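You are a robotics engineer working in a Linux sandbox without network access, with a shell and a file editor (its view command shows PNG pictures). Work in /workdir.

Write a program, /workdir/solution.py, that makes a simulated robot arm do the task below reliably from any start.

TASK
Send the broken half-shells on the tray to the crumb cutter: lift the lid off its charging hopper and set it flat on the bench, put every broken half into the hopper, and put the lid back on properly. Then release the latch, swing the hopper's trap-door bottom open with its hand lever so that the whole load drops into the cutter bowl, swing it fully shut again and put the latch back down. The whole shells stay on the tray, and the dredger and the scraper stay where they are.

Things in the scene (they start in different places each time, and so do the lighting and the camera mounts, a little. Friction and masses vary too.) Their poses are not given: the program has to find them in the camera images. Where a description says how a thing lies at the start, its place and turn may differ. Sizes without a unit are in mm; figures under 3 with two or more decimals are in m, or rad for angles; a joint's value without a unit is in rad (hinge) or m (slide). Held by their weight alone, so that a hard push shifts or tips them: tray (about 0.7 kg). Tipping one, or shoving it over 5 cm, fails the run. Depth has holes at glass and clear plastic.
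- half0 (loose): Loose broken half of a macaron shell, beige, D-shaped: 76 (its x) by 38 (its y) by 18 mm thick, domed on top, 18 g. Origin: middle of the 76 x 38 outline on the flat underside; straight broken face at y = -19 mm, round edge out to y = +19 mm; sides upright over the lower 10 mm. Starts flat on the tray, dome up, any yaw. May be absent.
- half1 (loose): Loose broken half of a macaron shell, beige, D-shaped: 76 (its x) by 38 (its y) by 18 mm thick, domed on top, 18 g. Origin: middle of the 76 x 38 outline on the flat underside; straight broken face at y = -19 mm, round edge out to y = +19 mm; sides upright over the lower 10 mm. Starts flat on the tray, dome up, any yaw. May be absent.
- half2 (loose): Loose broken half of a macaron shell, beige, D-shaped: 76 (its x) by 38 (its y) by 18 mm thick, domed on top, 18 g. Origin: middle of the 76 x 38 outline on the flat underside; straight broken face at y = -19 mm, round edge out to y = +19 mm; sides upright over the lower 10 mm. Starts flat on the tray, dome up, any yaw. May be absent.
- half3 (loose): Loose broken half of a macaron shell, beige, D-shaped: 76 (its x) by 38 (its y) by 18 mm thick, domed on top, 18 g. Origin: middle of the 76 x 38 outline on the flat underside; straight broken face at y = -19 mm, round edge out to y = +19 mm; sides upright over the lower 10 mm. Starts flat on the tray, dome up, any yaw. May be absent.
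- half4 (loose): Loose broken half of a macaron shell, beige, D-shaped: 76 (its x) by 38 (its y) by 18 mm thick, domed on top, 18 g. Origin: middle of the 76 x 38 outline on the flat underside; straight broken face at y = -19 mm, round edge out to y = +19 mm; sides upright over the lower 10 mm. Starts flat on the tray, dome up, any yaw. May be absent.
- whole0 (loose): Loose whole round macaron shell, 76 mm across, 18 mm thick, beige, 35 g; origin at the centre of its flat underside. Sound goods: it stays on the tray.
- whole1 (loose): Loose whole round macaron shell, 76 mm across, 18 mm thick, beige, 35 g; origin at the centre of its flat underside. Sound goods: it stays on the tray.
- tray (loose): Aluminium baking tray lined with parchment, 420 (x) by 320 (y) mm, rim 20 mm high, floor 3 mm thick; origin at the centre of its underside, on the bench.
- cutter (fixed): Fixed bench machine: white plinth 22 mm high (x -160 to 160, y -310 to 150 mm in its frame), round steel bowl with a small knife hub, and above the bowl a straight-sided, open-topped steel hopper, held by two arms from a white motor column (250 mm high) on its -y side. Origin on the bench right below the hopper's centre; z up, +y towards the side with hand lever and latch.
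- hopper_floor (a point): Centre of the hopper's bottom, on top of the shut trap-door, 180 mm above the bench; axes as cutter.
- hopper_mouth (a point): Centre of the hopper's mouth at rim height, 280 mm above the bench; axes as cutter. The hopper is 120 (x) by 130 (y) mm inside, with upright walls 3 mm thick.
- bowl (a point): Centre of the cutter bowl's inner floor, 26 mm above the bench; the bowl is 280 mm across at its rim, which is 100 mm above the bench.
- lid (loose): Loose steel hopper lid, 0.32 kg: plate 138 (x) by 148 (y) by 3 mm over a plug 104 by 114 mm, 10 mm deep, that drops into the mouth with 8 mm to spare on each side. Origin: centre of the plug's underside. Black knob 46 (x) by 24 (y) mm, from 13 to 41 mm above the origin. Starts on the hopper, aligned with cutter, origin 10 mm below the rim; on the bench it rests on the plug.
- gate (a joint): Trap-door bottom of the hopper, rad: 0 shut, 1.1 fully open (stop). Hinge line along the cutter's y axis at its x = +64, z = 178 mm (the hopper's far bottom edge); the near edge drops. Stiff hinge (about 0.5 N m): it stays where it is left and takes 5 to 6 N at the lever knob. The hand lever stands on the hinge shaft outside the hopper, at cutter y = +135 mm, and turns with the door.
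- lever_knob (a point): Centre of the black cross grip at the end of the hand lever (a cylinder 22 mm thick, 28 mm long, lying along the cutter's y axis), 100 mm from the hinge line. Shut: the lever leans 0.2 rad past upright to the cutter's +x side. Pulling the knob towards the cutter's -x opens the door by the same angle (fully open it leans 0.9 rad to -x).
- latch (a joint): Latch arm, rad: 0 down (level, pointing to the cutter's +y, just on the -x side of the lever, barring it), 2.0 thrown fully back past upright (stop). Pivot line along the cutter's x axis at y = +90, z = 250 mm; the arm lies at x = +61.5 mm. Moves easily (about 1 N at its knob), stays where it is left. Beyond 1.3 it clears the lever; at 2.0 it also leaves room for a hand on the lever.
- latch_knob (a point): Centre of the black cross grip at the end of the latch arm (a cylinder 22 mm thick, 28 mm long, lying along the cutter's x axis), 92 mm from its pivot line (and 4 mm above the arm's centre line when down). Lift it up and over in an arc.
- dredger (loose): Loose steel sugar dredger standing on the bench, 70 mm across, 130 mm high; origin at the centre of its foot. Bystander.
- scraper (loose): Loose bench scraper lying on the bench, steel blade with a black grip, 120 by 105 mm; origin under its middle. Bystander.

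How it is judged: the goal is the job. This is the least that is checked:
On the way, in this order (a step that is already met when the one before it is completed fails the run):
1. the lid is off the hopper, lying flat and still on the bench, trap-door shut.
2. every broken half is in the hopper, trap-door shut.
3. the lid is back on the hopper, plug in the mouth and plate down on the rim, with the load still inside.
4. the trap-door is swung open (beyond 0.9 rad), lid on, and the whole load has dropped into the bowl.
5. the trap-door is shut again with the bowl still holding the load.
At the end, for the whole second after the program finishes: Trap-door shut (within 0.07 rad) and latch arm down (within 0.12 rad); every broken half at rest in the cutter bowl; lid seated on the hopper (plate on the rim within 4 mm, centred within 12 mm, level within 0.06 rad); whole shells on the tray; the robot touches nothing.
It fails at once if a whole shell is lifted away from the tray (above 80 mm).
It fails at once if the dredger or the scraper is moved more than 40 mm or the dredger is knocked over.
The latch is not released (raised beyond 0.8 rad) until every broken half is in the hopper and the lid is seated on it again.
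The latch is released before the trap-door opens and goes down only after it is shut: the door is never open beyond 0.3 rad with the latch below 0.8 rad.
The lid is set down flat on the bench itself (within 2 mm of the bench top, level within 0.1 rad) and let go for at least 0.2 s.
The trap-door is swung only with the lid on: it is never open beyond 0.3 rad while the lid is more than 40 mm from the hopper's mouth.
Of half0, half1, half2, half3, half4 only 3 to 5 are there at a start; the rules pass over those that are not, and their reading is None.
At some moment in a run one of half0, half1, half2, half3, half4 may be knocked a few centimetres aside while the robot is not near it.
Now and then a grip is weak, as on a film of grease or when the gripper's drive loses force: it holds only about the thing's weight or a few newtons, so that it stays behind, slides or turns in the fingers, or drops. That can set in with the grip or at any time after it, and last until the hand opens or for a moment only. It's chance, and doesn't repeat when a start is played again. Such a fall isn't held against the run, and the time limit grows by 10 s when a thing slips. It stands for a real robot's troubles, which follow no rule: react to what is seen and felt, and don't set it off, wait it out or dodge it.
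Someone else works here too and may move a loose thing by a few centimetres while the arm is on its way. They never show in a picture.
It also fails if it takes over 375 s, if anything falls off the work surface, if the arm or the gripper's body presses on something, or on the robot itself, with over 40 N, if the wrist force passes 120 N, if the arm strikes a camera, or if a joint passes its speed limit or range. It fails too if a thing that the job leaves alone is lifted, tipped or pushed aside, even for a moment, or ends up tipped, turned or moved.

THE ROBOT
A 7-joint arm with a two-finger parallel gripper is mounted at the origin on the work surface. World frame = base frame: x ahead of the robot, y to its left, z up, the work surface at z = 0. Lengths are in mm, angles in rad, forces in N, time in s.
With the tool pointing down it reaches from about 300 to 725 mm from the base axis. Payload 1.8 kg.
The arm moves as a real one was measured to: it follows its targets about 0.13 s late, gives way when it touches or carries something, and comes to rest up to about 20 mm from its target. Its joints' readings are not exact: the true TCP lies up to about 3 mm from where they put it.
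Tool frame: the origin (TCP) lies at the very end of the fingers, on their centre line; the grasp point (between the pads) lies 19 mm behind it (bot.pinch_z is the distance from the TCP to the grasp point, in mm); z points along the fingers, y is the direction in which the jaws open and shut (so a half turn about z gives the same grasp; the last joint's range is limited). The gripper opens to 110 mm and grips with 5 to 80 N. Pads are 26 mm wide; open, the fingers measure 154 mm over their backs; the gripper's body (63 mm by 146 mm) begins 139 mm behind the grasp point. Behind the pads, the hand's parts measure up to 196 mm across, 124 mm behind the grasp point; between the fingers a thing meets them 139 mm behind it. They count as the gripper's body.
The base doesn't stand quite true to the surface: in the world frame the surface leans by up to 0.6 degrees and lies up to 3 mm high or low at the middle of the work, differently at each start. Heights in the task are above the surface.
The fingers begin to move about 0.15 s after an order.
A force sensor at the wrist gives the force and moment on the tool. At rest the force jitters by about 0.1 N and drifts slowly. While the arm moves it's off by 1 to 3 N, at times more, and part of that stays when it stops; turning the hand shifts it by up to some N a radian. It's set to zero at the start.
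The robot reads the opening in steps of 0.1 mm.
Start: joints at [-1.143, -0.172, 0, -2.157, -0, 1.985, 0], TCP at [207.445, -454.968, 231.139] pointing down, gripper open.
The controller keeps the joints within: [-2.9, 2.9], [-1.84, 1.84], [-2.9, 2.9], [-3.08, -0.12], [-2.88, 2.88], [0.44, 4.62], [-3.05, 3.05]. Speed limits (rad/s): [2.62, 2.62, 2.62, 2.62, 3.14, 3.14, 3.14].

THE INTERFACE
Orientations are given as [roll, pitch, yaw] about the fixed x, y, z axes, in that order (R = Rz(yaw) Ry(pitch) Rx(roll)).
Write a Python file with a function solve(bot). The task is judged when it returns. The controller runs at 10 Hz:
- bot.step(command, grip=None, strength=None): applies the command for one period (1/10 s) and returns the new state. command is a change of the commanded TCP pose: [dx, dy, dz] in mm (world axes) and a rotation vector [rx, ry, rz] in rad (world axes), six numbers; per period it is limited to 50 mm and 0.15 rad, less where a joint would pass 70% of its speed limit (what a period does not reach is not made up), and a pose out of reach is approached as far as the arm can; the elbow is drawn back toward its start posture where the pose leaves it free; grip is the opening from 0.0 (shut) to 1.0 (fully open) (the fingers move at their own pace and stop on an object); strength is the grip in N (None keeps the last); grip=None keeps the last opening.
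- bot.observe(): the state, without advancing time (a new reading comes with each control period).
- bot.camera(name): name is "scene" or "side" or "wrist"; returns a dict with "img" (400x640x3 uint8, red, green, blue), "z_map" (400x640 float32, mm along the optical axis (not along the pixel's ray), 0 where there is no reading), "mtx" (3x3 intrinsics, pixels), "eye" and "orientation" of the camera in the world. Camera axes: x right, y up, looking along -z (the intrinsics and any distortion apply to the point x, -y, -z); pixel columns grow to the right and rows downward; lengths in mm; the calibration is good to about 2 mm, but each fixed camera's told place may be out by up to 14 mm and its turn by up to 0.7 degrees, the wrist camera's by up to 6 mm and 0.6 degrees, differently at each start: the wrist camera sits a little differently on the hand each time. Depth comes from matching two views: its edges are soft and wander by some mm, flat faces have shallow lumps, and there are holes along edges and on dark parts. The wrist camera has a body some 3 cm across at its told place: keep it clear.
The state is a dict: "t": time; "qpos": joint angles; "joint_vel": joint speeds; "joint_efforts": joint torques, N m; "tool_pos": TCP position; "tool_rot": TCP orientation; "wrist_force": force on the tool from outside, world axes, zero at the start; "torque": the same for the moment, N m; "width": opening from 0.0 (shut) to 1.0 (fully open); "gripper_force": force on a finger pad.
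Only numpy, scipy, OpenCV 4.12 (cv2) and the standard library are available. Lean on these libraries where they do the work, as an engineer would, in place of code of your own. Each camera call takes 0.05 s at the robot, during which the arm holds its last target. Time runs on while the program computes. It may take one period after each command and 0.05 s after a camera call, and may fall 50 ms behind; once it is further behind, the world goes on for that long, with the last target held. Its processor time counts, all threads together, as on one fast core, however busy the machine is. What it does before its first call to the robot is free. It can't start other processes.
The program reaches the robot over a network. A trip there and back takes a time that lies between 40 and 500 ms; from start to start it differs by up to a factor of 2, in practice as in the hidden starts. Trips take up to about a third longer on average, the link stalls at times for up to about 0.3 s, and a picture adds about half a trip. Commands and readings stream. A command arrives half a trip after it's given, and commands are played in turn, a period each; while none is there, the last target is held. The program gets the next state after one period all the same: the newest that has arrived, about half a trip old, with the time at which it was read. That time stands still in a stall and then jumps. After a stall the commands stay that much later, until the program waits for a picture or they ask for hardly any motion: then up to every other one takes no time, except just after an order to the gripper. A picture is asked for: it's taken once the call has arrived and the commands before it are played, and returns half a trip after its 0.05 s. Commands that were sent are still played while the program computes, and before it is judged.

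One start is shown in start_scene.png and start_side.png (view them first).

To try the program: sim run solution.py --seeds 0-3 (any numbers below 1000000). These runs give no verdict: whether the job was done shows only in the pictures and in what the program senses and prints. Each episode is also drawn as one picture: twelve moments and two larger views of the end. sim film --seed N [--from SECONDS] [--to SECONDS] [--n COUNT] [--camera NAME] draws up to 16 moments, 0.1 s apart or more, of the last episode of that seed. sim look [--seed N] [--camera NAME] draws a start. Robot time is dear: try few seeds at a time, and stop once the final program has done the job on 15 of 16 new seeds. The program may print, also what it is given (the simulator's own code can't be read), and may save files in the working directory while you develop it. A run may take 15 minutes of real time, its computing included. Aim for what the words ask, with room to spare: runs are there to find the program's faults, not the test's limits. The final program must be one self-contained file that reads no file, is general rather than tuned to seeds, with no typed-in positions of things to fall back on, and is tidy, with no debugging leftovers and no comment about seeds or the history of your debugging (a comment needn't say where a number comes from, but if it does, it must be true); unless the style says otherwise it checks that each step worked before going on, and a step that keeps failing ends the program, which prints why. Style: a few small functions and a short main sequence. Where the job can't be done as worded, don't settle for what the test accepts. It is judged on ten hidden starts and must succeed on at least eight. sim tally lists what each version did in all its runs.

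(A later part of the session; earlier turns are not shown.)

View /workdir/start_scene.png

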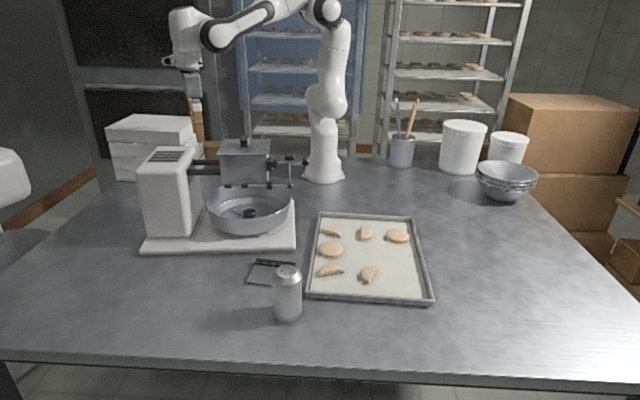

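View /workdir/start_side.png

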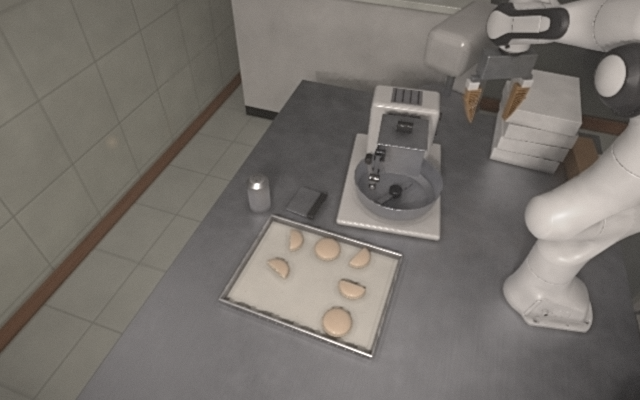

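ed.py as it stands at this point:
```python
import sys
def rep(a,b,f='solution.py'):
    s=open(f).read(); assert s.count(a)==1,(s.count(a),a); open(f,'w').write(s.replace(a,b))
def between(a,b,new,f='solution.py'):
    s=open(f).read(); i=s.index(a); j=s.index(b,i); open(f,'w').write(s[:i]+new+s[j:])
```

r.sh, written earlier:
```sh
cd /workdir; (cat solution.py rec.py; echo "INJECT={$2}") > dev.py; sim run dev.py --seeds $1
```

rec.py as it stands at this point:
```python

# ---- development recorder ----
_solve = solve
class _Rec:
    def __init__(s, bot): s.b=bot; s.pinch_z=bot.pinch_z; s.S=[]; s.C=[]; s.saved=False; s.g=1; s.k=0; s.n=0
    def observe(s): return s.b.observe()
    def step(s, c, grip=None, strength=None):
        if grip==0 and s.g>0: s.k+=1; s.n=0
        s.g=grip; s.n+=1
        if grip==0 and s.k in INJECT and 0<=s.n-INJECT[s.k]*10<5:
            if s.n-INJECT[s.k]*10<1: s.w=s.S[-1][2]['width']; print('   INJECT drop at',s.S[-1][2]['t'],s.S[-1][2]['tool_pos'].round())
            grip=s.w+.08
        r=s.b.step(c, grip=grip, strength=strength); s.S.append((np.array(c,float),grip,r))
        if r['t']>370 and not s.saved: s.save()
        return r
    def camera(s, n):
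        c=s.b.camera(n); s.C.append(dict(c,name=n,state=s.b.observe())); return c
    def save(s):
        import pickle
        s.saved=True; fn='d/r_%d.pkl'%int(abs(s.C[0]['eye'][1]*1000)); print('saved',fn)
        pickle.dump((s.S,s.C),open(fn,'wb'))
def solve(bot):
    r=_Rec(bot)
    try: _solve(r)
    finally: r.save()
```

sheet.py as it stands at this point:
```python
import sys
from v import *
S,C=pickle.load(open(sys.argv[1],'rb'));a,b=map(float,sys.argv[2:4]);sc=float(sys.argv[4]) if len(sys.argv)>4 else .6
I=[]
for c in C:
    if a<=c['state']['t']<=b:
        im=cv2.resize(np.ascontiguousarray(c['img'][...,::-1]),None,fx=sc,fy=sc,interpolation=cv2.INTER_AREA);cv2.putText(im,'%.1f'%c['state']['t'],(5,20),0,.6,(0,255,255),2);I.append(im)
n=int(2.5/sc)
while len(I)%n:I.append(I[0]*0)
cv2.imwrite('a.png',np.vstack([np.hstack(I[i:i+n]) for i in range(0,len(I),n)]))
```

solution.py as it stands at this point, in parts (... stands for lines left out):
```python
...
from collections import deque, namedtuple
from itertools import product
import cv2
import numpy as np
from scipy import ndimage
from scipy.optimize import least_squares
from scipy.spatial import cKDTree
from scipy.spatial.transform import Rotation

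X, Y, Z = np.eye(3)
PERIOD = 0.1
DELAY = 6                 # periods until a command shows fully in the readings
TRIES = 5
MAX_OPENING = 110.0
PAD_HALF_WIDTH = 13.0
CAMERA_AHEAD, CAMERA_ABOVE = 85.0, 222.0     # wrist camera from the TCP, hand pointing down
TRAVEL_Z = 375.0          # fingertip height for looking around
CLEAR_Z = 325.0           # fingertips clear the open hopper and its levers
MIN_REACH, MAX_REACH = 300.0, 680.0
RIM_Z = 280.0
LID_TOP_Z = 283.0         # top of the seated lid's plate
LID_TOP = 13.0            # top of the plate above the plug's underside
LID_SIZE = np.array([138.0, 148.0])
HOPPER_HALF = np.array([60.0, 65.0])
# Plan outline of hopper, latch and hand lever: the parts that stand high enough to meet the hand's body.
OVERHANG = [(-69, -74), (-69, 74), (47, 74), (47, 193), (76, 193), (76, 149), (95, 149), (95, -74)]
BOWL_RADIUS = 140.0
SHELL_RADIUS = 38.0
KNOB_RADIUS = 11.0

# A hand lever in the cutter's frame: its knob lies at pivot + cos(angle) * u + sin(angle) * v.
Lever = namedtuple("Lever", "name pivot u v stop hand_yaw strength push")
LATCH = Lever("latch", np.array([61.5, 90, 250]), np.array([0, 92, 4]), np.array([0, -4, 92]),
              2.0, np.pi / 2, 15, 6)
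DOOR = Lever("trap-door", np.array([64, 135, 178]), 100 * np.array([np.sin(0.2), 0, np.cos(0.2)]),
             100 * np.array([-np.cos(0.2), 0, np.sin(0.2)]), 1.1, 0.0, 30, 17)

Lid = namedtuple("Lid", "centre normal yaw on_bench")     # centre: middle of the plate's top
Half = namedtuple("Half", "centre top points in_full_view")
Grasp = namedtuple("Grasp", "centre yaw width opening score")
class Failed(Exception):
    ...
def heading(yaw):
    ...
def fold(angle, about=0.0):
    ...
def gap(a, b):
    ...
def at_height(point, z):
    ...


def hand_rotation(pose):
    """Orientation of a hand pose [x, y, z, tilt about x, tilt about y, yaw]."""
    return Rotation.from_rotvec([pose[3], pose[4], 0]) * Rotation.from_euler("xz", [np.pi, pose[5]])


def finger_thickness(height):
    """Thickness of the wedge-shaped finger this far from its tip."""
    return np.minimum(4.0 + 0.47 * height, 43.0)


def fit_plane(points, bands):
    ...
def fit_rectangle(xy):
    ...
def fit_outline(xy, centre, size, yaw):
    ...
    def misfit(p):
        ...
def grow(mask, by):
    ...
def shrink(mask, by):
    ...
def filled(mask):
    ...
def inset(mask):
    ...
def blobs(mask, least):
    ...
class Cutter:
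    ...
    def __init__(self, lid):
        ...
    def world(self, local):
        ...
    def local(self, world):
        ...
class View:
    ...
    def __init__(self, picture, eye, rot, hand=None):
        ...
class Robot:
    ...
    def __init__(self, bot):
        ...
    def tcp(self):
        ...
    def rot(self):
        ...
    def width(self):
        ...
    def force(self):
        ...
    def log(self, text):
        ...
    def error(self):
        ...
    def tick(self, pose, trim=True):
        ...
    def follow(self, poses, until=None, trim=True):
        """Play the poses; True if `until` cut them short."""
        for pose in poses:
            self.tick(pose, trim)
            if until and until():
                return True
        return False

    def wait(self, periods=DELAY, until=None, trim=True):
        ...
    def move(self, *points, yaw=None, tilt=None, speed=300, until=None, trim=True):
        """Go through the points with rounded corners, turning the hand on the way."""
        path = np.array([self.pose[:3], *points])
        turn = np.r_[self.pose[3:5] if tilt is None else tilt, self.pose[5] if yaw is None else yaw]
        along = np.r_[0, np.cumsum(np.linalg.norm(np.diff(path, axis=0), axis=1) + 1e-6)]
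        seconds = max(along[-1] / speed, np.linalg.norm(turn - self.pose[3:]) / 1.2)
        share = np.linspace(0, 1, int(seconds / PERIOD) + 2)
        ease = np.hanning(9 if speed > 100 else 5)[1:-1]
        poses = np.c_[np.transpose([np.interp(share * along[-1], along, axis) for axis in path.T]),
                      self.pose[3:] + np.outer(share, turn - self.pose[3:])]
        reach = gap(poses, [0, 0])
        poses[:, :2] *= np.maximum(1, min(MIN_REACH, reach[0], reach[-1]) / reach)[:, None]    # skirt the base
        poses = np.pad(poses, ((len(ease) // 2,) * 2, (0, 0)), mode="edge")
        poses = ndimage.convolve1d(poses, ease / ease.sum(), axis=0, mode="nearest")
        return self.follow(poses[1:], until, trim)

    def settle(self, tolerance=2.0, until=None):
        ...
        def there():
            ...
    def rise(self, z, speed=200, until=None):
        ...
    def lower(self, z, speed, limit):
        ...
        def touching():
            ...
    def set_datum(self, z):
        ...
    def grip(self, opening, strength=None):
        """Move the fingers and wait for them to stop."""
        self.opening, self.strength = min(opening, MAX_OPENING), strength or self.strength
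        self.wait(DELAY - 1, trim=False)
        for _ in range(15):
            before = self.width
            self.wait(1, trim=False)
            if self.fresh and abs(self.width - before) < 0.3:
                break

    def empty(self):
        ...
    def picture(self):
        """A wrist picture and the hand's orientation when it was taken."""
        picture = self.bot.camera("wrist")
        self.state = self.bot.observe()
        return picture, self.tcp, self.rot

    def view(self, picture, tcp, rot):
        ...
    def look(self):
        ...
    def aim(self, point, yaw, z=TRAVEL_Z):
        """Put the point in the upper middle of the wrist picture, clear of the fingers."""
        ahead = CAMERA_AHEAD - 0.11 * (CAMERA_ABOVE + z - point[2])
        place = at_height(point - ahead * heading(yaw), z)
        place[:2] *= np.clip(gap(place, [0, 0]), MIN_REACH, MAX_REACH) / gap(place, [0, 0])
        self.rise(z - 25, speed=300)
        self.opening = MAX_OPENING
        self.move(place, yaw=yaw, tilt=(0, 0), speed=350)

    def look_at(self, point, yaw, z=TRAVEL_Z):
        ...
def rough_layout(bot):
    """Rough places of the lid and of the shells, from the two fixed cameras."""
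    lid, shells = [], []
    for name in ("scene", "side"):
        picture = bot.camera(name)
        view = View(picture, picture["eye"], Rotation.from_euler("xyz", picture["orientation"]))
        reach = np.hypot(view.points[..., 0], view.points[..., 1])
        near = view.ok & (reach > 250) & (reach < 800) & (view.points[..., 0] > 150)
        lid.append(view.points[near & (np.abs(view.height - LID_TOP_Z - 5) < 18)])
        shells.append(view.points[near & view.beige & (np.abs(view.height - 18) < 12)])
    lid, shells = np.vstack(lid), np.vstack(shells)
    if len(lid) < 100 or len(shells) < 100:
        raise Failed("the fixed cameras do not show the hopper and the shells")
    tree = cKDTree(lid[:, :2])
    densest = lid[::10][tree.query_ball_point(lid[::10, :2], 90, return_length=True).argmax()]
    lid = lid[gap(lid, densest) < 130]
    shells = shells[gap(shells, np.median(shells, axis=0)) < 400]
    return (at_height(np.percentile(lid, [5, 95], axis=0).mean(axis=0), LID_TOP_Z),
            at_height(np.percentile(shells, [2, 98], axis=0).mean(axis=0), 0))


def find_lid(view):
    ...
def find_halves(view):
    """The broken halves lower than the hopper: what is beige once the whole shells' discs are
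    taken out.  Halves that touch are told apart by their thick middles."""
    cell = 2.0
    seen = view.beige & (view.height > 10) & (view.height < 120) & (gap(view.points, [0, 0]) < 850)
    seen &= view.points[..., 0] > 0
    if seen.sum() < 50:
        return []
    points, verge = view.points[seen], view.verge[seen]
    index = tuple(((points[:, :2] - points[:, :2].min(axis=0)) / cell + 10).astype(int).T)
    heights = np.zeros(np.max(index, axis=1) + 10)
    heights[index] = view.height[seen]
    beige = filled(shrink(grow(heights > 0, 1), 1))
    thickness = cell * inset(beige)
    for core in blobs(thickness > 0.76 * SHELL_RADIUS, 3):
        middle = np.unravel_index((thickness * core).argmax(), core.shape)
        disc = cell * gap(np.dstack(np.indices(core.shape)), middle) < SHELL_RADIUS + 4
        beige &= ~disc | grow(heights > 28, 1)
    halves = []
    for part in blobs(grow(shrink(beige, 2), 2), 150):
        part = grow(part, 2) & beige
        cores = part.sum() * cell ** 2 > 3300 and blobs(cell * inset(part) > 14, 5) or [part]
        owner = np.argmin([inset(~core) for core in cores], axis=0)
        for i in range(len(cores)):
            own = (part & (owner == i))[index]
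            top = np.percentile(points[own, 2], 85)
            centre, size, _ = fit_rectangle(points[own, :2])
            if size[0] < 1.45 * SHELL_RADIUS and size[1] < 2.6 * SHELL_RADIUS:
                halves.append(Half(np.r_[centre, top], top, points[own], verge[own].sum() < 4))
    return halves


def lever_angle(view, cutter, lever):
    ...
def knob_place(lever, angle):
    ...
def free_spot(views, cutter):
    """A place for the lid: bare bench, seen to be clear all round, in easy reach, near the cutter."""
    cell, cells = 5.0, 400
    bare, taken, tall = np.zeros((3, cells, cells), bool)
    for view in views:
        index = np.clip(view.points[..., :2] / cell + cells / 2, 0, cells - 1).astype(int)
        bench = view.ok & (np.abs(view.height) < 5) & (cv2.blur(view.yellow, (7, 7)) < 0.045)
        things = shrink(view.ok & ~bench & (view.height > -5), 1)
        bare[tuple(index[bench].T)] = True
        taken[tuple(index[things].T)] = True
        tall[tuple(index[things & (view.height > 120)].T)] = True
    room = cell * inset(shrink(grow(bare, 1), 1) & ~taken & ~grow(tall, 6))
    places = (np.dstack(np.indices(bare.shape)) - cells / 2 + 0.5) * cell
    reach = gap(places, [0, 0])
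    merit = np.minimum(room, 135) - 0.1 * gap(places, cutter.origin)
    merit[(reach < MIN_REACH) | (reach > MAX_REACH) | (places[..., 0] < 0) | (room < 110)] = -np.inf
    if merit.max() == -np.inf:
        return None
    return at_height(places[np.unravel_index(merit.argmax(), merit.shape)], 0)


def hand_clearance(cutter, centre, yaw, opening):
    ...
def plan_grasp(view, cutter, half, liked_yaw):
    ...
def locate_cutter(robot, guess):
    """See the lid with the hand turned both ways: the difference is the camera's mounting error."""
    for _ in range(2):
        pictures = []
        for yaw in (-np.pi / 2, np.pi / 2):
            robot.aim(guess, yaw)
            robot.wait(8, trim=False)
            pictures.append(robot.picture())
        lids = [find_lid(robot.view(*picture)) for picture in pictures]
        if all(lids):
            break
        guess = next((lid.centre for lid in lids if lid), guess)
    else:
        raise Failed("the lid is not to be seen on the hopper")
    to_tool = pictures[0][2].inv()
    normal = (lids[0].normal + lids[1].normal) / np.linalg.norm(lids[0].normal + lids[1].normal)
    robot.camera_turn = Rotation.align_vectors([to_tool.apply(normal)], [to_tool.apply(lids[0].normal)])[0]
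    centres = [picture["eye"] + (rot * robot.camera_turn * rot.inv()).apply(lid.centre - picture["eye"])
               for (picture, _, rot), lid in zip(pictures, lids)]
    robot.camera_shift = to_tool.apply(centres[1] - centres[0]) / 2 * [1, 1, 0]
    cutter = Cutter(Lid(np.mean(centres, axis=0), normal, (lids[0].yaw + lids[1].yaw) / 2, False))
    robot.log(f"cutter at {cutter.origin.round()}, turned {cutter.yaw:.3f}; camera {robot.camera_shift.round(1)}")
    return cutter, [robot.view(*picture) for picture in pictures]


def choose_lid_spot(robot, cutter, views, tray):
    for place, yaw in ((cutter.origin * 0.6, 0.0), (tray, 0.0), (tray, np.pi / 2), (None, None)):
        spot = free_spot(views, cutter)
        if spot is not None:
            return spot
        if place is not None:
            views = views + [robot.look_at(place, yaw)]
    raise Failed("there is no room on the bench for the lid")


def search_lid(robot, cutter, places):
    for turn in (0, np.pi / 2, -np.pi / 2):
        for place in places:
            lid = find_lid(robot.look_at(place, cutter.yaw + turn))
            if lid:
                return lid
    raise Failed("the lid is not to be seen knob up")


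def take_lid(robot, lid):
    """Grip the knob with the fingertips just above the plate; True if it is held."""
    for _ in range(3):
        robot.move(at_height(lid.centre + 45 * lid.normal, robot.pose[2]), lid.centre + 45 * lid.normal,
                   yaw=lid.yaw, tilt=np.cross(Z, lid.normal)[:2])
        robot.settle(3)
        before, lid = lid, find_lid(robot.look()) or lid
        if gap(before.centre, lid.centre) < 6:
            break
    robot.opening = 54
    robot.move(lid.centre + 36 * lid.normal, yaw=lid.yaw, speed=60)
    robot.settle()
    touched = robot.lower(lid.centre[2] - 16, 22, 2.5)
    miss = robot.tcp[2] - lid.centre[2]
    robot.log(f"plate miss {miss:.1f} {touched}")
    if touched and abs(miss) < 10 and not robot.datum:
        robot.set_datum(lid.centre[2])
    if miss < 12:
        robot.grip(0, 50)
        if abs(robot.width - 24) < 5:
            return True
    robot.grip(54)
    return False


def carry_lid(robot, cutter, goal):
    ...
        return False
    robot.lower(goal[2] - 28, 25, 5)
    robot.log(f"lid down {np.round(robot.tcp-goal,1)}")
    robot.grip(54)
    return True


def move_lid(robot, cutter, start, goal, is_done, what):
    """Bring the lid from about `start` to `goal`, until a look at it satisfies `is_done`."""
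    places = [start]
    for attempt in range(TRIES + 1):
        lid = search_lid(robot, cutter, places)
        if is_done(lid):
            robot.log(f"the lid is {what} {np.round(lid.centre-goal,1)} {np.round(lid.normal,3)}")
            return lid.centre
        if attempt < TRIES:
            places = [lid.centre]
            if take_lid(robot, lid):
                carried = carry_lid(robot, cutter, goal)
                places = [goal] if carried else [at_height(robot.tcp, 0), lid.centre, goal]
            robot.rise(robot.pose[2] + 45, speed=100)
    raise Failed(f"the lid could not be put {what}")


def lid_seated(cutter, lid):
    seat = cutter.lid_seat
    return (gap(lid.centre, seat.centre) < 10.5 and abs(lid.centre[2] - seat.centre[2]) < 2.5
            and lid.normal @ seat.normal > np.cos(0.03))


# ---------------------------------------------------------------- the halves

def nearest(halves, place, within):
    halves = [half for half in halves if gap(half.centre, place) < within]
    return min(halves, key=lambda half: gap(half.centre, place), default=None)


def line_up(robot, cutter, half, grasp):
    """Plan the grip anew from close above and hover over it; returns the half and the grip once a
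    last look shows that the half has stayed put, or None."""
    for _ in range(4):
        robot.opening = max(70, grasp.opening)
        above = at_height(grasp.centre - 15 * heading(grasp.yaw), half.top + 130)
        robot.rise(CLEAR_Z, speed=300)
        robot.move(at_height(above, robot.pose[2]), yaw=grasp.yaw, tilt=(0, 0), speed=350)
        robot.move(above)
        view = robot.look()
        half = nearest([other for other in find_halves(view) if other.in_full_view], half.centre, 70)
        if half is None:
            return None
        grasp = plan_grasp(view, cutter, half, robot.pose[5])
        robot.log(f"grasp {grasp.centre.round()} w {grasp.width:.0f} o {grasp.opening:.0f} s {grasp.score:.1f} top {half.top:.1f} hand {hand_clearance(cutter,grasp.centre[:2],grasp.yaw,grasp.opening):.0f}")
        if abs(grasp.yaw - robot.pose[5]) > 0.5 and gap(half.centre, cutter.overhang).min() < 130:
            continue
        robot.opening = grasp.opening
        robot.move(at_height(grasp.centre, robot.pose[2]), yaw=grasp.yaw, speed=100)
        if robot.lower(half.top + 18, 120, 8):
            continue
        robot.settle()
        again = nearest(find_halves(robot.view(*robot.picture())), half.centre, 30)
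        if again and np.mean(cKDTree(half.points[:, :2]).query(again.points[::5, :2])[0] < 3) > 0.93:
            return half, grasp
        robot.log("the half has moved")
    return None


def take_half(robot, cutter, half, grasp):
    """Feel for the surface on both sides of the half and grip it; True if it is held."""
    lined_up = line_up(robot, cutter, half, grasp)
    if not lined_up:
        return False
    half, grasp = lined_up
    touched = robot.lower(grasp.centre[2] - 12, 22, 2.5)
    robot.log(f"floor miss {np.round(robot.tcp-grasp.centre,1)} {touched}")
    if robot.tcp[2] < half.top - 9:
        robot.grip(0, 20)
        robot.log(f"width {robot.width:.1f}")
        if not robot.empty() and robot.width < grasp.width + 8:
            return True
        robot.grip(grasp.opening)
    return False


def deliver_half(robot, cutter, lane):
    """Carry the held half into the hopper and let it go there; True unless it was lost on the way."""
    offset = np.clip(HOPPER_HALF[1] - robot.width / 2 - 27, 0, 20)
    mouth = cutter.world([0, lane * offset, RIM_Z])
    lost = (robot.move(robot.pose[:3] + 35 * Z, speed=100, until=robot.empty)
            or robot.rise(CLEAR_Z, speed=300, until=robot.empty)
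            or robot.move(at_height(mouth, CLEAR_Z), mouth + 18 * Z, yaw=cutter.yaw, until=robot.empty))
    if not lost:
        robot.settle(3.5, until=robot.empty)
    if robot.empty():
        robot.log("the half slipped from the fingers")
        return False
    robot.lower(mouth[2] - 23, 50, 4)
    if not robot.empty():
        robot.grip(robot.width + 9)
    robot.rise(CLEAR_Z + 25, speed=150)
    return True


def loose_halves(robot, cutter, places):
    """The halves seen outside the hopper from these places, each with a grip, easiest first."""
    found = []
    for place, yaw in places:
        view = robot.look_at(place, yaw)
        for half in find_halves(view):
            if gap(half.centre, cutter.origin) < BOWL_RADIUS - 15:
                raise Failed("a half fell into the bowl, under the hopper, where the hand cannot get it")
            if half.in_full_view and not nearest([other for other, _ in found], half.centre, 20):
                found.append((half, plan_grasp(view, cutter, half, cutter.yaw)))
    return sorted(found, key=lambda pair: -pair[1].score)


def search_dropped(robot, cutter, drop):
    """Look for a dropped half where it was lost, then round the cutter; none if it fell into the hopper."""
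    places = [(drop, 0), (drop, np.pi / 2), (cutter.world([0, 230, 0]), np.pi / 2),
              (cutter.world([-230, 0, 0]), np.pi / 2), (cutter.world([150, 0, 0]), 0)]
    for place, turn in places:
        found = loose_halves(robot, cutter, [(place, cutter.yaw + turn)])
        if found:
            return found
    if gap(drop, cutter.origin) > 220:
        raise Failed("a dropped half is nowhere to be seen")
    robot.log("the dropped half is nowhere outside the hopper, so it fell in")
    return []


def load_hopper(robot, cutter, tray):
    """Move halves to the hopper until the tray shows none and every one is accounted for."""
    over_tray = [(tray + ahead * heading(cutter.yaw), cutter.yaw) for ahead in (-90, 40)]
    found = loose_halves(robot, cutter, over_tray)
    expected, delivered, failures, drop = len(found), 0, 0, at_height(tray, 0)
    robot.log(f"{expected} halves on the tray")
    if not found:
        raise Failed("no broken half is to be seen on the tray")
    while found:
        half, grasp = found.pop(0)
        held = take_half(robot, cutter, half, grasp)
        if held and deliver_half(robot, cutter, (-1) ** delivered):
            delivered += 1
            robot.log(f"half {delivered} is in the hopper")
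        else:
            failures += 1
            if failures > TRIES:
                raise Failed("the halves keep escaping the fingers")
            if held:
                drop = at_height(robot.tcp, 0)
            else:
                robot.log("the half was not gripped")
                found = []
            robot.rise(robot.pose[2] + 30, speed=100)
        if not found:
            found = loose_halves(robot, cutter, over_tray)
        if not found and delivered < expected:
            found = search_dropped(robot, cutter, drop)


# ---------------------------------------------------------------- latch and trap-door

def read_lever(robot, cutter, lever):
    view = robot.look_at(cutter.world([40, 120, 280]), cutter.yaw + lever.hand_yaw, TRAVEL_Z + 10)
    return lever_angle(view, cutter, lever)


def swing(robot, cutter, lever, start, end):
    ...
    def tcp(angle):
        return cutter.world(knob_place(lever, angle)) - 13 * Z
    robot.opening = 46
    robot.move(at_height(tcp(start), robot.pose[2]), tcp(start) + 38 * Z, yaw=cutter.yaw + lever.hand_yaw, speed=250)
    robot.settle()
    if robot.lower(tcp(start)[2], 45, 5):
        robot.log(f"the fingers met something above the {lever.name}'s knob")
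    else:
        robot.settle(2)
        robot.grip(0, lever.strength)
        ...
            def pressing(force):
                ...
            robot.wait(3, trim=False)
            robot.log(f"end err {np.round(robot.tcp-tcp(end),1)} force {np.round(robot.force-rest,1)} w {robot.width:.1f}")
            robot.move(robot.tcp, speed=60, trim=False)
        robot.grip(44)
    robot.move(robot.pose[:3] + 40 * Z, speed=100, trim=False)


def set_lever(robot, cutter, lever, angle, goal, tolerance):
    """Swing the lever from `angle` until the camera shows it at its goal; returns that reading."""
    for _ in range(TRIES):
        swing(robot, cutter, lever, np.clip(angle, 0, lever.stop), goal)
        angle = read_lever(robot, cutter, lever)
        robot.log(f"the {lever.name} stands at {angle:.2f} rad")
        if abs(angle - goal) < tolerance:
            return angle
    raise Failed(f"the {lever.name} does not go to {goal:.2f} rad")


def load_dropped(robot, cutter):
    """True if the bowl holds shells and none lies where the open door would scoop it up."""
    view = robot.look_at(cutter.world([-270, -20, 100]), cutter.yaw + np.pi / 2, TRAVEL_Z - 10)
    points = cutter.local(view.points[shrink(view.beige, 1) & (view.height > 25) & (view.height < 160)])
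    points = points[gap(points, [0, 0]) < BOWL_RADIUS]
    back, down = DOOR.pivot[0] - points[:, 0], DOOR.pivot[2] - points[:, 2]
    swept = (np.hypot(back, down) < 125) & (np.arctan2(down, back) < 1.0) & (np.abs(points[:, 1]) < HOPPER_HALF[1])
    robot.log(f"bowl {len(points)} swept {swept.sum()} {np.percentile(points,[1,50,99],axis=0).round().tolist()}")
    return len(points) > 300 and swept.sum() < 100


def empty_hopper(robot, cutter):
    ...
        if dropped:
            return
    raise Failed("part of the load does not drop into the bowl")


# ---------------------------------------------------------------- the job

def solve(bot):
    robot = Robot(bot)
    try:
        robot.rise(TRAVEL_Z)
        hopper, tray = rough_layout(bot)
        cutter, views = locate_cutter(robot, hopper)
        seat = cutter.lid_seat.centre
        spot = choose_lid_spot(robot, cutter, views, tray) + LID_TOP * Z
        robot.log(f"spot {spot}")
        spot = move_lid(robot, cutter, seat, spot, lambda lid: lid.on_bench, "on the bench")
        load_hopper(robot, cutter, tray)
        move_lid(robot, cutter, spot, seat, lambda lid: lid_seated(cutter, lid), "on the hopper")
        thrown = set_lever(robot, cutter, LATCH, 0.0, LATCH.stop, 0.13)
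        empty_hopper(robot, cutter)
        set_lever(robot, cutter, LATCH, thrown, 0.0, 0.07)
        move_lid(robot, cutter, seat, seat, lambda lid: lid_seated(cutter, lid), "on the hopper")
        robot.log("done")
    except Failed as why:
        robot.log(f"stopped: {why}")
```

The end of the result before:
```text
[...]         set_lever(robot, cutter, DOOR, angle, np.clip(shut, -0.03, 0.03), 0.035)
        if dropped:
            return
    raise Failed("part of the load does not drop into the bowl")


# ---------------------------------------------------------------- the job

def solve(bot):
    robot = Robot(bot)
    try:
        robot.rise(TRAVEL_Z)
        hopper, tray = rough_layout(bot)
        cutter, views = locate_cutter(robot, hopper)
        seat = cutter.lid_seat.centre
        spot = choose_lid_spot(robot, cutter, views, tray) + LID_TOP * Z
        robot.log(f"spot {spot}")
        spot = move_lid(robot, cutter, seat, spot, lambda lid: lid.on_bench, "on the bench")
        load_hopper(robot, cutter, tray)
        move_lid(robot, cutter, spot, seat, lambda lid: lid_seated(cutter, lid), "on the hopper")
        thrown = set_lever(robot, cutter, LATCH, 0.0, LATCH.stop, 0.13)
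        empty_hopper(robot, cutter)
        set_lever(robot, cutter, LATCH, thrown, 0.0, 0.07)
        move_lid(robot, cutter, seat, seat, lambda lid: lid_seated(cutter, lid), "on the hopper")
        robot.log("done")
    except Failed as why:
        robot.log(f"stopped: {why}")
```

```bash
cd /workdir; cat > fk.py <<'E'
import numpy as np,pickle
def fk(q):
    a=[0,0,0,82.5,-82.5,0,88];d=[333,0,316,0,384,0,107];al=np.array([0,-1,1,1,-1,1,1])*np.pi/2;T=np.eye(4)
    for i in range(7):
        c,s,ca,sa=np.cos(q[i]),np.sin(q[i]),np.cos(al[i]),np.sin(al[i])
        T=T@np.array([[c,-s,0,a[i]],[s*ca,c*ca,-sa,-sa*d[i]],[s*sa,c*sa,ca,ca*d[i]],[0,0,0,1]])
    return T
T=fk([-1.143,-0.172,0,-2.157,0,1.985,0]);L=T[2,3]-231.139;print(T[:3,3],L)
for z in (0,150,250,325,350,375,385): print(z,[round(88+np.sqrt(R**2-(z+L+107-333)**2)) for R in (719,710,700)])
for f in ('41377','36417','40676'):
    S,C=pickle.load(open(f'd/r_{f}.pkl','rb'));Q=np.array([s[2]['qpos'] for s in S]);print(Q.min(0).round(2),Q.max(0).round(2))
E
python3 fk.py
```

```text
[ 207.40396934 -454.87662591  472.43588714] 241.29688713968767
0 [807, 798, 788]
150 [788, 778, 768]
250 [756, 747, 736]
325 [721, 711, 700]
350 [707, 697, 685]
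375 [692, 681, 669]
385 [685, 674, 662]
[-1.14 -0.92 -0.48 -3.02 -0.33  1.41 -2.08] [ 0.37  0.61  0.74 -1.05  0.38  2.66  1.88]
[-1.14 -0.89 -0.43 -3.01 -0.32  1.42 -2.49] [ 0.59  0.69  0.76 -1.12  0.35  2.62  1.26]
[-1.18 -0.91 -0.53 -2.87 -0.32  1.39 -2.59] [ 0.66  0.62  0.78 -1.27  0.36  2.67  0.96]
```

```bash
cd /workdir; python3 - <<'E'
from ed import *
rep("X, Y, Z = np.eye(3)","Z = np.array([0.0, 0.0, 1.0])")
rep("MIN_REACH, MAX_REACH = 300.0, 680.0","MIN_REACH = 325.0         # from the base axis")
rep('''def finger_thickness''','''def max_reach(z):
    """How far from the base axis the hand gets at this height with the elbow still bent."""
    return 800.0 - 0.37 * z


def finger_thickness''')
rep('''        poses[:, :2] *= np.maximum(1, min(MIN_REACH, reach[0], reach[-1]) / reach)[:, None]    # skirt the base
''','''        easy = np.clip(reach, min(MIN_REACH, reach[0], reach[-1]), max_reach(poses[:, 2]))
        poses[:, :2] *= (easy / reach)[:, None]
''')
rep('''"""Go through the points with rounded corners, turning the hand on the way."""''','''"""Go through the points with rounded corners, turning the hand on the way and keeping
        within easy reach; True if `until` cut the move short."""''')
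rep("np.clip(gap(place, [0, 0]), MIN_REACH, MAX_REACH) / gap(place, [0, 0])","max(1, MIN_REACH / gap(place, [0, 0]))")
rep("(reach > MAX_REACH)","(reach > max_reach(TRAVEL_Z))")
between('''        self.wait(DELAY - 1, trim=False)''',"    def empty",'''        start = self.width
        for _ in range(25):
            before = self.width
            self.wait(1, trim=False)
            acted = abs(self.width - start) > 1 or abs(self.width - self.opening) < 1.5
            if self.fresh and acted and abs(self.width - before) < 0.3:
                break

''')
rep('"""A wrist picture and the hand\'s orientation when it was taken."""','"""A wrist picture, with the hand\'s place and orientation when it was taken."""')
rep("        reach = np.hypot(view.points[..., 0], view.points[..., 1])\n","        reach = gap(view.points, [0, 0])\n")
rep("    points, verge = view.points[seen], view.verge[seen]","    points, height, verge = view.points[seen], view.height[seen], view.verge[seen]")
rep("heights[index] = view.height[seen]","heights[index] = height")
rep("if size[0] < 1.45 * SHELL_RADIUS and size[1] < 2.6 * SHELL_RADIUS:","if np.all(size < SHELL_RADIUS * np.array([1.45, 2.6])) and np.percentile(height[own], 85) > 15:")
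rep('''; camera {robot.camera_shift.round(1)}")''',''' rad")''')
between("def choose_lid_spot","def search_lid",'''def choose_lid_spot(robot, cutter, views, tray):
    """Where the top of the lid's plate is to lie on the bench; looks further if the views show no room."""
    further = [(0.6 * cutter.origin, 0.0), (tray, 0.0), (tray, np.pi / 2)]
    while (spot := free_spot(views, cutter)) is None:
        if not further:
            raise Failed("there is no room on the bench for the lid")
        views = views + [robot.look_at(*further.pop(0))]
    return spot + LID_TOP * Z


''')
import re
s=open('solution.py').read()
for k in ('plate miss','lid down','grasp {grasp','floor miss','width {robot','spot {spot}','bowl {len'):
    s,n=re.subn(r' *robot\.log\(f"'+re.escape(k)+r'.*\n','',s); assert n==1,k
open('solution.py','w').write(s)
rep('''{what} {np.round(lid.centre-goal,1)} {np.round(lid.normal,3)}")''','''{what}")''')
rep("    touched = robot.lower(grasp.centre[2] - 12","    robot.lower(grasp.centre[2] - 12")
rep('''"""Grip the knob with the fingertips just above the plate; True if it is held."""''','''"""Feel for the plate on both sides of the knob and grip the knob; True if it is held.
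    The first such touch also ties the camera's heights to the arm's."""''')
rep('''def move_lid(robot, cutter, start, goal, is_done, what):
    """Bring the lid from about `start` to `goal`, until a look at it satisfies `is_done`."""
''','''def move_lid(robot, cutter, start, goal, is_done, what):
    """Bring the lid from about `start` to `goal` until a look at it satisfies `is_done`; returns its place."""
''')
between("def lid_seated","# ---------------------------------------------------------------- the halves",'''def remove_lid(robot, cutter, spot):
    return move_lid(robot, cutter, cutter.lid_seat.centre, spot, lambda lid: lid.on_bench, "flat on the bench")


def seat_lid(robot, cutter, start):
    seat = cutter.lid_seat

    def seated(lid):
        return (gap(lid.centre, seat.centre) < 10.5 and abs(lid.centre[2] - seat.centre[2]) < 2.5
                and lid.normal @ seat.normal > np.cos(0.03))
    move_lid(robot, cutter, start, seat.centre, seated, "seated on the hopper")


''')
between("def loose_halves","# ---------------------------------------------------------------- latch",'''def loose_halves(robot, cutter, places):
    """The halves seen from these places outside hopper and bowl, each with a grip, easiest first."""
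    found = []
    for place, turn in places:
        view = robot.look_at(place, cutter.yaw + turn)
        for half in find_halves(view):
            new = not nearest([other for other, _ in found], half.centre, 20)
            if new and half.in_full_view and gap(half.centre, cutter.origin) > BOWL_RADIUS - 15:
                found.append((half, plan_grasp(view, cutter, half, cutter.yaw)))
    return sorted(found, key=lambda pair: -pair[1].score)


def search_dropped(robot, cutter, drop):
    """Look for a dropped half where it was lost, then round the cutter; none if it fell into the hopper."""
    for place in ((drop, 0), (drop, np.pi / 2), (cutter.world([0, 230, 0]), np.pi / 2), (cutter.world([150, 0, 0]), 0)):
        found = loose_halves(robot, cutter, [place])
        if found:
            return found
    halves = find_halves(look_into_bowl(robot, cutter))
    if nearest(halves, cutter.origin, BOWL_RADIUS - 15):
        raise Failed("a half fell into the bowl, under the hopper, where the hand cannot get it")
    if gap(drop, cutter.origin) > 220:
        raise Failed("a dropped half is nowhere to be seen")
    robot.log("the half was lost at the hopper and is nowhere outside it, so it fell in")
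    return []


def load_hopper(robot, cutter, tray):
    """Move halves to the hopper until the tray shows none and every dropped one is accounted for."""
    over_tray = [(tray + ahead * heading(cutter.yaw), 0) for ahead in (-90, 40)]
    found = loose_halves(robot, cutter, over_tray)
    if not found:
        raise Failed("no broken half is to be seen on the tray")
    expected, delivered, failures, drop = len(found), 0, 0, None
    robot.log(f"{expected} halves lie on the tray")
    while found:
        held = take_half(robot, cutter, *found.pop(0))
        if held and deliver_half(robot, cutter, (-1) ** delivered):
            delivered += 1
            robot.log(f"half {delivered} is in the hopper")
        else:
            robot.log("the half slipped from the fingers" if held else "the half was not gripped")
            failures += 1
            if failures > TRIES:
                raise Failed("the halves keep escaping the fingers")
            drop = at_height(robot.tcp, 0) if held else drop
            robot.rise(robot.pose[2] + 30, speed=100)
        found = found or loose_halves(robot, cutter, over_tray)
        if not found and delivered < expected:
            found = search_dropped(robot, cutter, tray if drop is None else drop)


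''')
rep('''        robot.log("the half slipped from the fingers")
        return False''','''        return False''')
rep('''def search_lid''','''def look_into_bowl(robot, cutter):
    """A slanting view under the hopper, from the side to which the door opens."""
    return robot.look_at(cutter.world([-270, -20, 100]), cutter.yaw + np.pi / 2, TRAVEL_Z - 10)


def search_lid''')
rep("    view = robot.look_at(cutter.world([-270, -20, 100]), cutter.yaw + np.pi / 2, TRAVEL_Z - 10)\n    points","    view = look_into_bowl(robot, cutter)\n    points")
between("def swing","def set_lever",'''def take_knob(robot, cutter, lever, place):
    """Pinch the lever's knob by its end faces, with the fingertips at `place`; True if it is held."""
    robot.opening = 46
    robot.move(at_height(place, robot.pose[2]), place + 38 * Z, yaw=cutter.yaw + lever.hand_yaw, speed=250)
    robot.settle()
    if robot.lower(place[2], 45, 5):
        return False
    robot.settle()
    robot.grip(0, lever.strength)
    return abs(robot.width - 28) < 5


def swing(robot, cutter, lever, start, end):
    """Lead the knob along its arc.  The arm gives way under the load, so it then pushes on until it
    feels the stop; the latch is thrown only to just short of it, where its arm would nudge the lid."""
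    arc = cutter.world(knob_place(lever, np.linspace(start, end, 30))) - 13 * Z
    onward = (arc[-1] - arc[-2]) / np.linalg.norm(arc[-1] - arc[-2])
    overrun = -6 if lever is LATCH and end > start else 15
    if take_knob(robot, cutter, lever, arc[0]):
        rest = robot.force

        def jammed():
            return robot.empty() or np.linalg.norm(robot.force - rest) > 30

        def home():
            return jammed() or (rest - robot.force) @ onward > lever.push or (robot.tcp - arc[-1]) @ onward > overrun
        if not robot.move(*arc, speed=50, until=jammed, trim=False):
            robot.move(arc[-1] + 40 * onward, speed=20, until=home, trim=False)
        robot.wait(3, trim=False)
        robot.move(robot.tcp, speed=60, trim=False)
    robot.grip(44)
    robot.move(robot.pose[:3] + 40 * Z, speed=100, trim=False)


''')
between("def solve","    except",'''def solve(bot):
    robot = Robot(bot)
    try:
        robot.rise(TRAVEL_Z)
        hopper, tray = rough_layout(bot)
        cutter, views = locate_cutter(robot, hopper)
        lid_place = remove_lid(robot, cutter, choose_lid_spot(robot, cutter, views, tray))
        load_hopper(robot, cutter, tray)
        seat_lid(robot, cutter, lid_place)
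        thrown = set_lever(robot, cutter, LATCH, 0.0, LATCH.stop, 0.13)
        empty_hopper(robot, cutter)
        set_lever(robot, cutter, LATCH, thrown, 0.0, 0.07)
        seat_lid(robot, cutter, cutter.lid_seat.centre)      # only a look, unless the lid was disturbed
        robot.log("done")
''')
rep("# A hand lever in the cutter's frame: its knob lies at pivot + cos(angle) * u + sin(angle) * v.","# A lever in the cutter's frame: its knob lies at pivot + cos(angle) * u + sin(angle) * v.  It is gripped\n# with `strength`, the hand turned by `hand_yaw`; resistance beyond `push` means that it is on its stop.")
rep("s.C.append(dict(c,name=n,","s.C.append(dict(c,z_map=(c['z_map']*10).clip(0,65000).astype('u2'),name=n,",'rec.py')
rep("    class B:","    for c in C:\n        if c['z_map'].dtype=='u2': c['z_map']=c['z_map'].astype('f')/10\n    class B:",'lib.py')
E
sed -n '/^def rough_layout/,/^def hand_clearance/p' solution.py; awk 'length>120' solution.py
sh r.sh 14 "1:3.2"; sh r.sh 24 "3:5.3,5:4.9,7:5.5,8:1.5,10:1.5,12:2"
```

```text
def rough_layout(bot):
    """Rough places of the lid and of the shells, from the two fixed cameras."""
    lid, shells = [], []
    for name in ("scene", "side"):
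        picture = bot.camera(name)
        view = View(picture, picture["eye"], Rotation.from_euler("xyz", picture["orientation"]))
        reach = gap(view.points, [0, 0])
        near = view.ok & (reach > 250) & (reach < 800) & (view.points[..., 0] > 150)
        lid.append(view.points[near & (np.abs(view.height - LID_TOP_Z - 5) < 18)])
        shells.append(view.points[near & view.beige & (np.abs(view.height - 18) < 12)])
    lid, shells = np.vstack(lid), np.vstack(shells)
    if len(lid) < 100 or len(shells) < 100:
        raise Failed("the fixed cameras do not show the hopper and the shells")
    tree = cKDTree(lid[:, :2])
    densest = lid[::10][tree.query_ball_point(lid[::10, :2], 90, return_length=True).argmax()]
    lid = lid[gap(lid, densest) < 130]
    shells = shells[gap(shells, np.median(shells, axis=0)) < 400]
    return (at_height(np.percentile(lid, [5, 95], axis=0).mean(axis=0), LID_TOP_Z),
            at_height(np.percentile(shells, [2, 98], axis=0).mean(axis=0), 0))


def find_lid(view):
    """The lid, as a flat patch of its plate's size with the knob's gap in the middle, or None."""
    smooth = cv2.blur(view.points.astype(np.float32), (5, 5))
    normals = np.cross(*np.gradient(smooth, axis=(0, 1)))
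    facing_up = np.abs(normals[..., 2]) > 0.65 * np.linalg.norm(normals, axis=2)
    for patch in blobs(view.ok & facing_up & (view.height > 7), 2000):
        if not 0.4 < np.sum(view.pixel_size[patch] ** 2) / LID_SIZE.prod() < 4:
            continue
        origin, normal = fit_plane(view.points[patch][::5], (60, 25, 12, 6, 3, 3))
        flat = view.ok & (view.height > 5) & (np.abs((view.points - origin) @ normal) < 3.5)
        level = Rotation.align_vectors([normal], [Z])[0]
        for plate in blobs(grow(shrink(flat & grow(patch, 5), 2), 2), 2000)[:1]:
            xy = level.inv().apply(view.points[plate] - origin)[:, :2]
            centre, size, yaw = fit_rectangle(xy)
            if np.abs(size - LID_SIZE - 2).max() < 10 and np.sum(gap(xy, centre) < 8) < 5:
                outline = (~shrink(filled(plate), 1) & ~view.verge)[plate]
                centre, size, yaw = fit_outline(xy[outline], centre, size, yaw)
                low, middle, high = np.percentile(view.height[plate], [10, 50, 90])
                return Lid(origin + level.apply([*centre, 0]), normal, fold(yaw + np.pi / 2 * (size[0] > size[1])),
                           abs(middle - LID_TOP) < 2.5 and high - low < 4.5)
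    return None


def find_halves(view):
    """The broken halves lower than the hopper: what is beige once the whole shells' discs are
    taken out.  Halves that touch are told apart by their thick middles."""
    cell = 2.0
    seen = view.beige & (view.height > 10) & (view.height < 120) & (gap(view.points, [0, 0]) < 850)
    seen &= view.points[..., 0] > 0
    if seen.sum() < 50:
        return []
    points, height, verge = view.points[seen], view.height[seen], view.verge[seen]
    index = tuple(((points[:, :2] - points[:, :2].min(axis=0)) / cell + 10).astype(int).T)
    heights = np.zeros(np.max(index, axis=1) + 10)
    heights[index] = height
    beige = filled(shrink(grow(heights > 0, 1), 1))
    thickness = cell * inset(beige)
    for core in blobs(thickness > 0.76 * SHELL_RADIUS, 3):
        middle = np.unravel_index((thickness * core).argmax(), core.shape)
        disc = cell * gap(np.dstack(np.indices(core.shape)), middle) < SHELL_RADIUS + 4
        beige &= ~disc | grow(heights > 28, 1)
    halves = []
    for part in blobs(grow(shrink(beige, 2), 2), 150):
        part = grow(part, 2) & beige
        cores = part.sum() * cell ** 2 > 3300 and blobs(cell * inset(part) > 14, 5) or [part]
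        owner = np.argmin([inset(~core) for core in cores], axis=0)
        for i in range(len(cores)):
            own = (part & (owner == i))[index]
            top = np.percentile(points[own, 2], 85)
            centre, size, _ = fit_rectangle(points[own, :2])
            if np.all(size < SHELL_RADIUS * np.array([1.45, 2.6])) and np.percentile(height[own], 85) > 15:
                halves.append(Half(np.r_[centre, top], top, points[own], verge[own].sum() < 4))
    return halves


def lever_angle(view, cutter, lever):
    """The angle at which the lever's knob, a short cylinder, best fits the depth picture."""
    points = cutter.local(view.points[view.ok & (view.height > 200)]) - lever.pivot
    radius = np.linalg.norm(lever.u)
    axis = np.cross(lever.u, lever.v) / radius ** 2
    points = points[np.abs(points @ axis) < 11]
    points -= np.outer(points @ axis, axis)
    points = points[np.abs(np.linalg.norm(points, axis=1) - radius) < 16]
    angles = np.arange(-0.15, lever.stop + 0.15, 0.01)
    knobs = knob_place(lever, angles) - lever.pivot
    offsets = points[None] - knobs[:, None]
    misfit = np.linalg.norm(offsets, axis=2) - KNOB_RADIUS
    support = (np.exp(-misfit ** 2 / 6) * (offsets[..., 2] > 0)).sum(axis=1)
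    if support.max() < 25:
        raise Failed(f"the {lever.name}'s knob is not to be seen")
    return angles[support.argmax()]


def knob_place(lever, angle):
    return lever.pivot + np.multiply.outer(np.cos(angle), lever.u) + np.multiply.outer(np.sin(angle), lever.v)


def free_spot(views, cutter):
    """A place for the lid: bare bench, seen to be clear all round, in easy reach, near the cutter."""
    cell, cells = 5.0, 400
    bare, taken, tall = np.zeros((3, cells, cells), bool)
    for view in views:
        index = np.clip(view.points[..., :2] / cell + cells / 2, 0, cells - 1).astype(int)
        bench = view.ok & (np.abs(view.height) < 5) & (cv2.blur(view.yellow, (7, 7)) < 0.045)
        things = shrink(view.ok & ~bench & (view.height > -5), 1)
        bare[tuple(index[bench].T)] = True
        taken[tuple(index[things].T)] = True
        tall[tuple(index[things & (view.height > 120)].T)] = True
    room = cell * inset(shrink(grow(bare, 1), 1) & ~taken & ~grow(tall, 6))
    places = (np.dstack(np.indices(bare.shape)) - cells / 2 + 0.5) * cell
    reach = gap(places, [0, 0])
    merit = np.minimum(room, 135) - 0.1 * gap(places, cutter.origin)
    merit[(reach < MIN_REACH) | (reach > max_reach(TRAVEL_Z)) | (places[..., 0] < 0) | (room < 110)] = -np.inf
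    if merit.max() == -np.inf:
        return None
    return at_height(places[np.unravel_index(merit.argmax(), merit.shape)], 0)


def hand_clearance(cutter, centre, yaw, opening):
seed 14: ran (201.34 s, 1.29 s of it while the program computed)
  peaks (forces smoothed over 0.04 s; joint_speed as a share of its limit): {'wrist_N': 16.35, 'joint_speed': 0.44}; upsets: ['half4 knocked at 52.4 s']
  printed:
       9.3 s  cutter at [ 489. -250.    2.], turned -0.138 rad
       INJECT drop at 21.5667 [ 321. -271.  336.]
      22.6 s  the lid slipped from the fingers
      25.9 s  the lid is flat on the bench
      32.8 s  3 halves lie on the tray
      52.0 s  half 1 is in the hopper
      72.8 s  half 2 is in the hopper
      93.7 s  half 3 is in the hopper
     124.0 s  the lid is seated on the hopper
     140.1 s  the latch stands at 2.00 rad
     159.9 s  the trap-door stands at 1.11 rad
     181.1 s  the trap-door stands at -0.02 rad
     197.1 s  the latch stands at -0.01 rad
     199.8 s  the lid is seated on the hopper
     199.8 s  done
    saved d/r_60314.pkl
seed 14 drawn, picture: /workdir/pics/film_12_14.png
1 run
seed 24: ran (227.18 s, 1.18 s of it while the program computed)
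  peaks (forces smoothed over 0.04 s; joint_speed as a share of its limit): {'wrist_N': 17.0, 'joint_speed': 0.45}; upsets: ['half1 knocked at 32.8 s']
  printed:
       8.8 s  cutter at [ 419. -240.   -4.], turned -0.104 rad
      31.3 s  the lid is flat on the bench
      38.2 s  3 halves lie on the tray
      57.1 s  half 1 is in the hopper
       INJECT drop at 73.325 [ 403. -228.  316.]
      74.2 s  the half slipped from the fingers
      94.8 s  half 2 is in the hopper
     116.0 s  the half was lost at the hopper and is nowhere outside it, so it fell in
       INJECT drop at 130.2417 [ 409. -236.  311.]
     131.1 s  the lid slipped from the fingers
     133.4 s  the lid is seated on the hopper
     148.0 s  the latch stands at 1.98 rad
       INJECT drop at 161.6667 [ 414. -108.  222.]
     166.5 s  the trap-door stands at 1.08 rad
       INJECT drop at 177.2917 [ 418. -109.  230.]
     182.5 s  the trap-door stands at 0.99 rad
     197.8 s  the trap-door stands at -0.01 rad
       INJECT drop at 204.4 [ 483. -188.  322.]
     209.7 s  the latch stands at 1.69 rad
     223.1 s  the latch stands at -0.01 rad
     225.7 s  the lid is seated on the hopper
     225.7 s  done
    saved d/r_62257.pkl
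seed 24 drawn, picture: /workdir/pics/film_13_24.png
1 run
```

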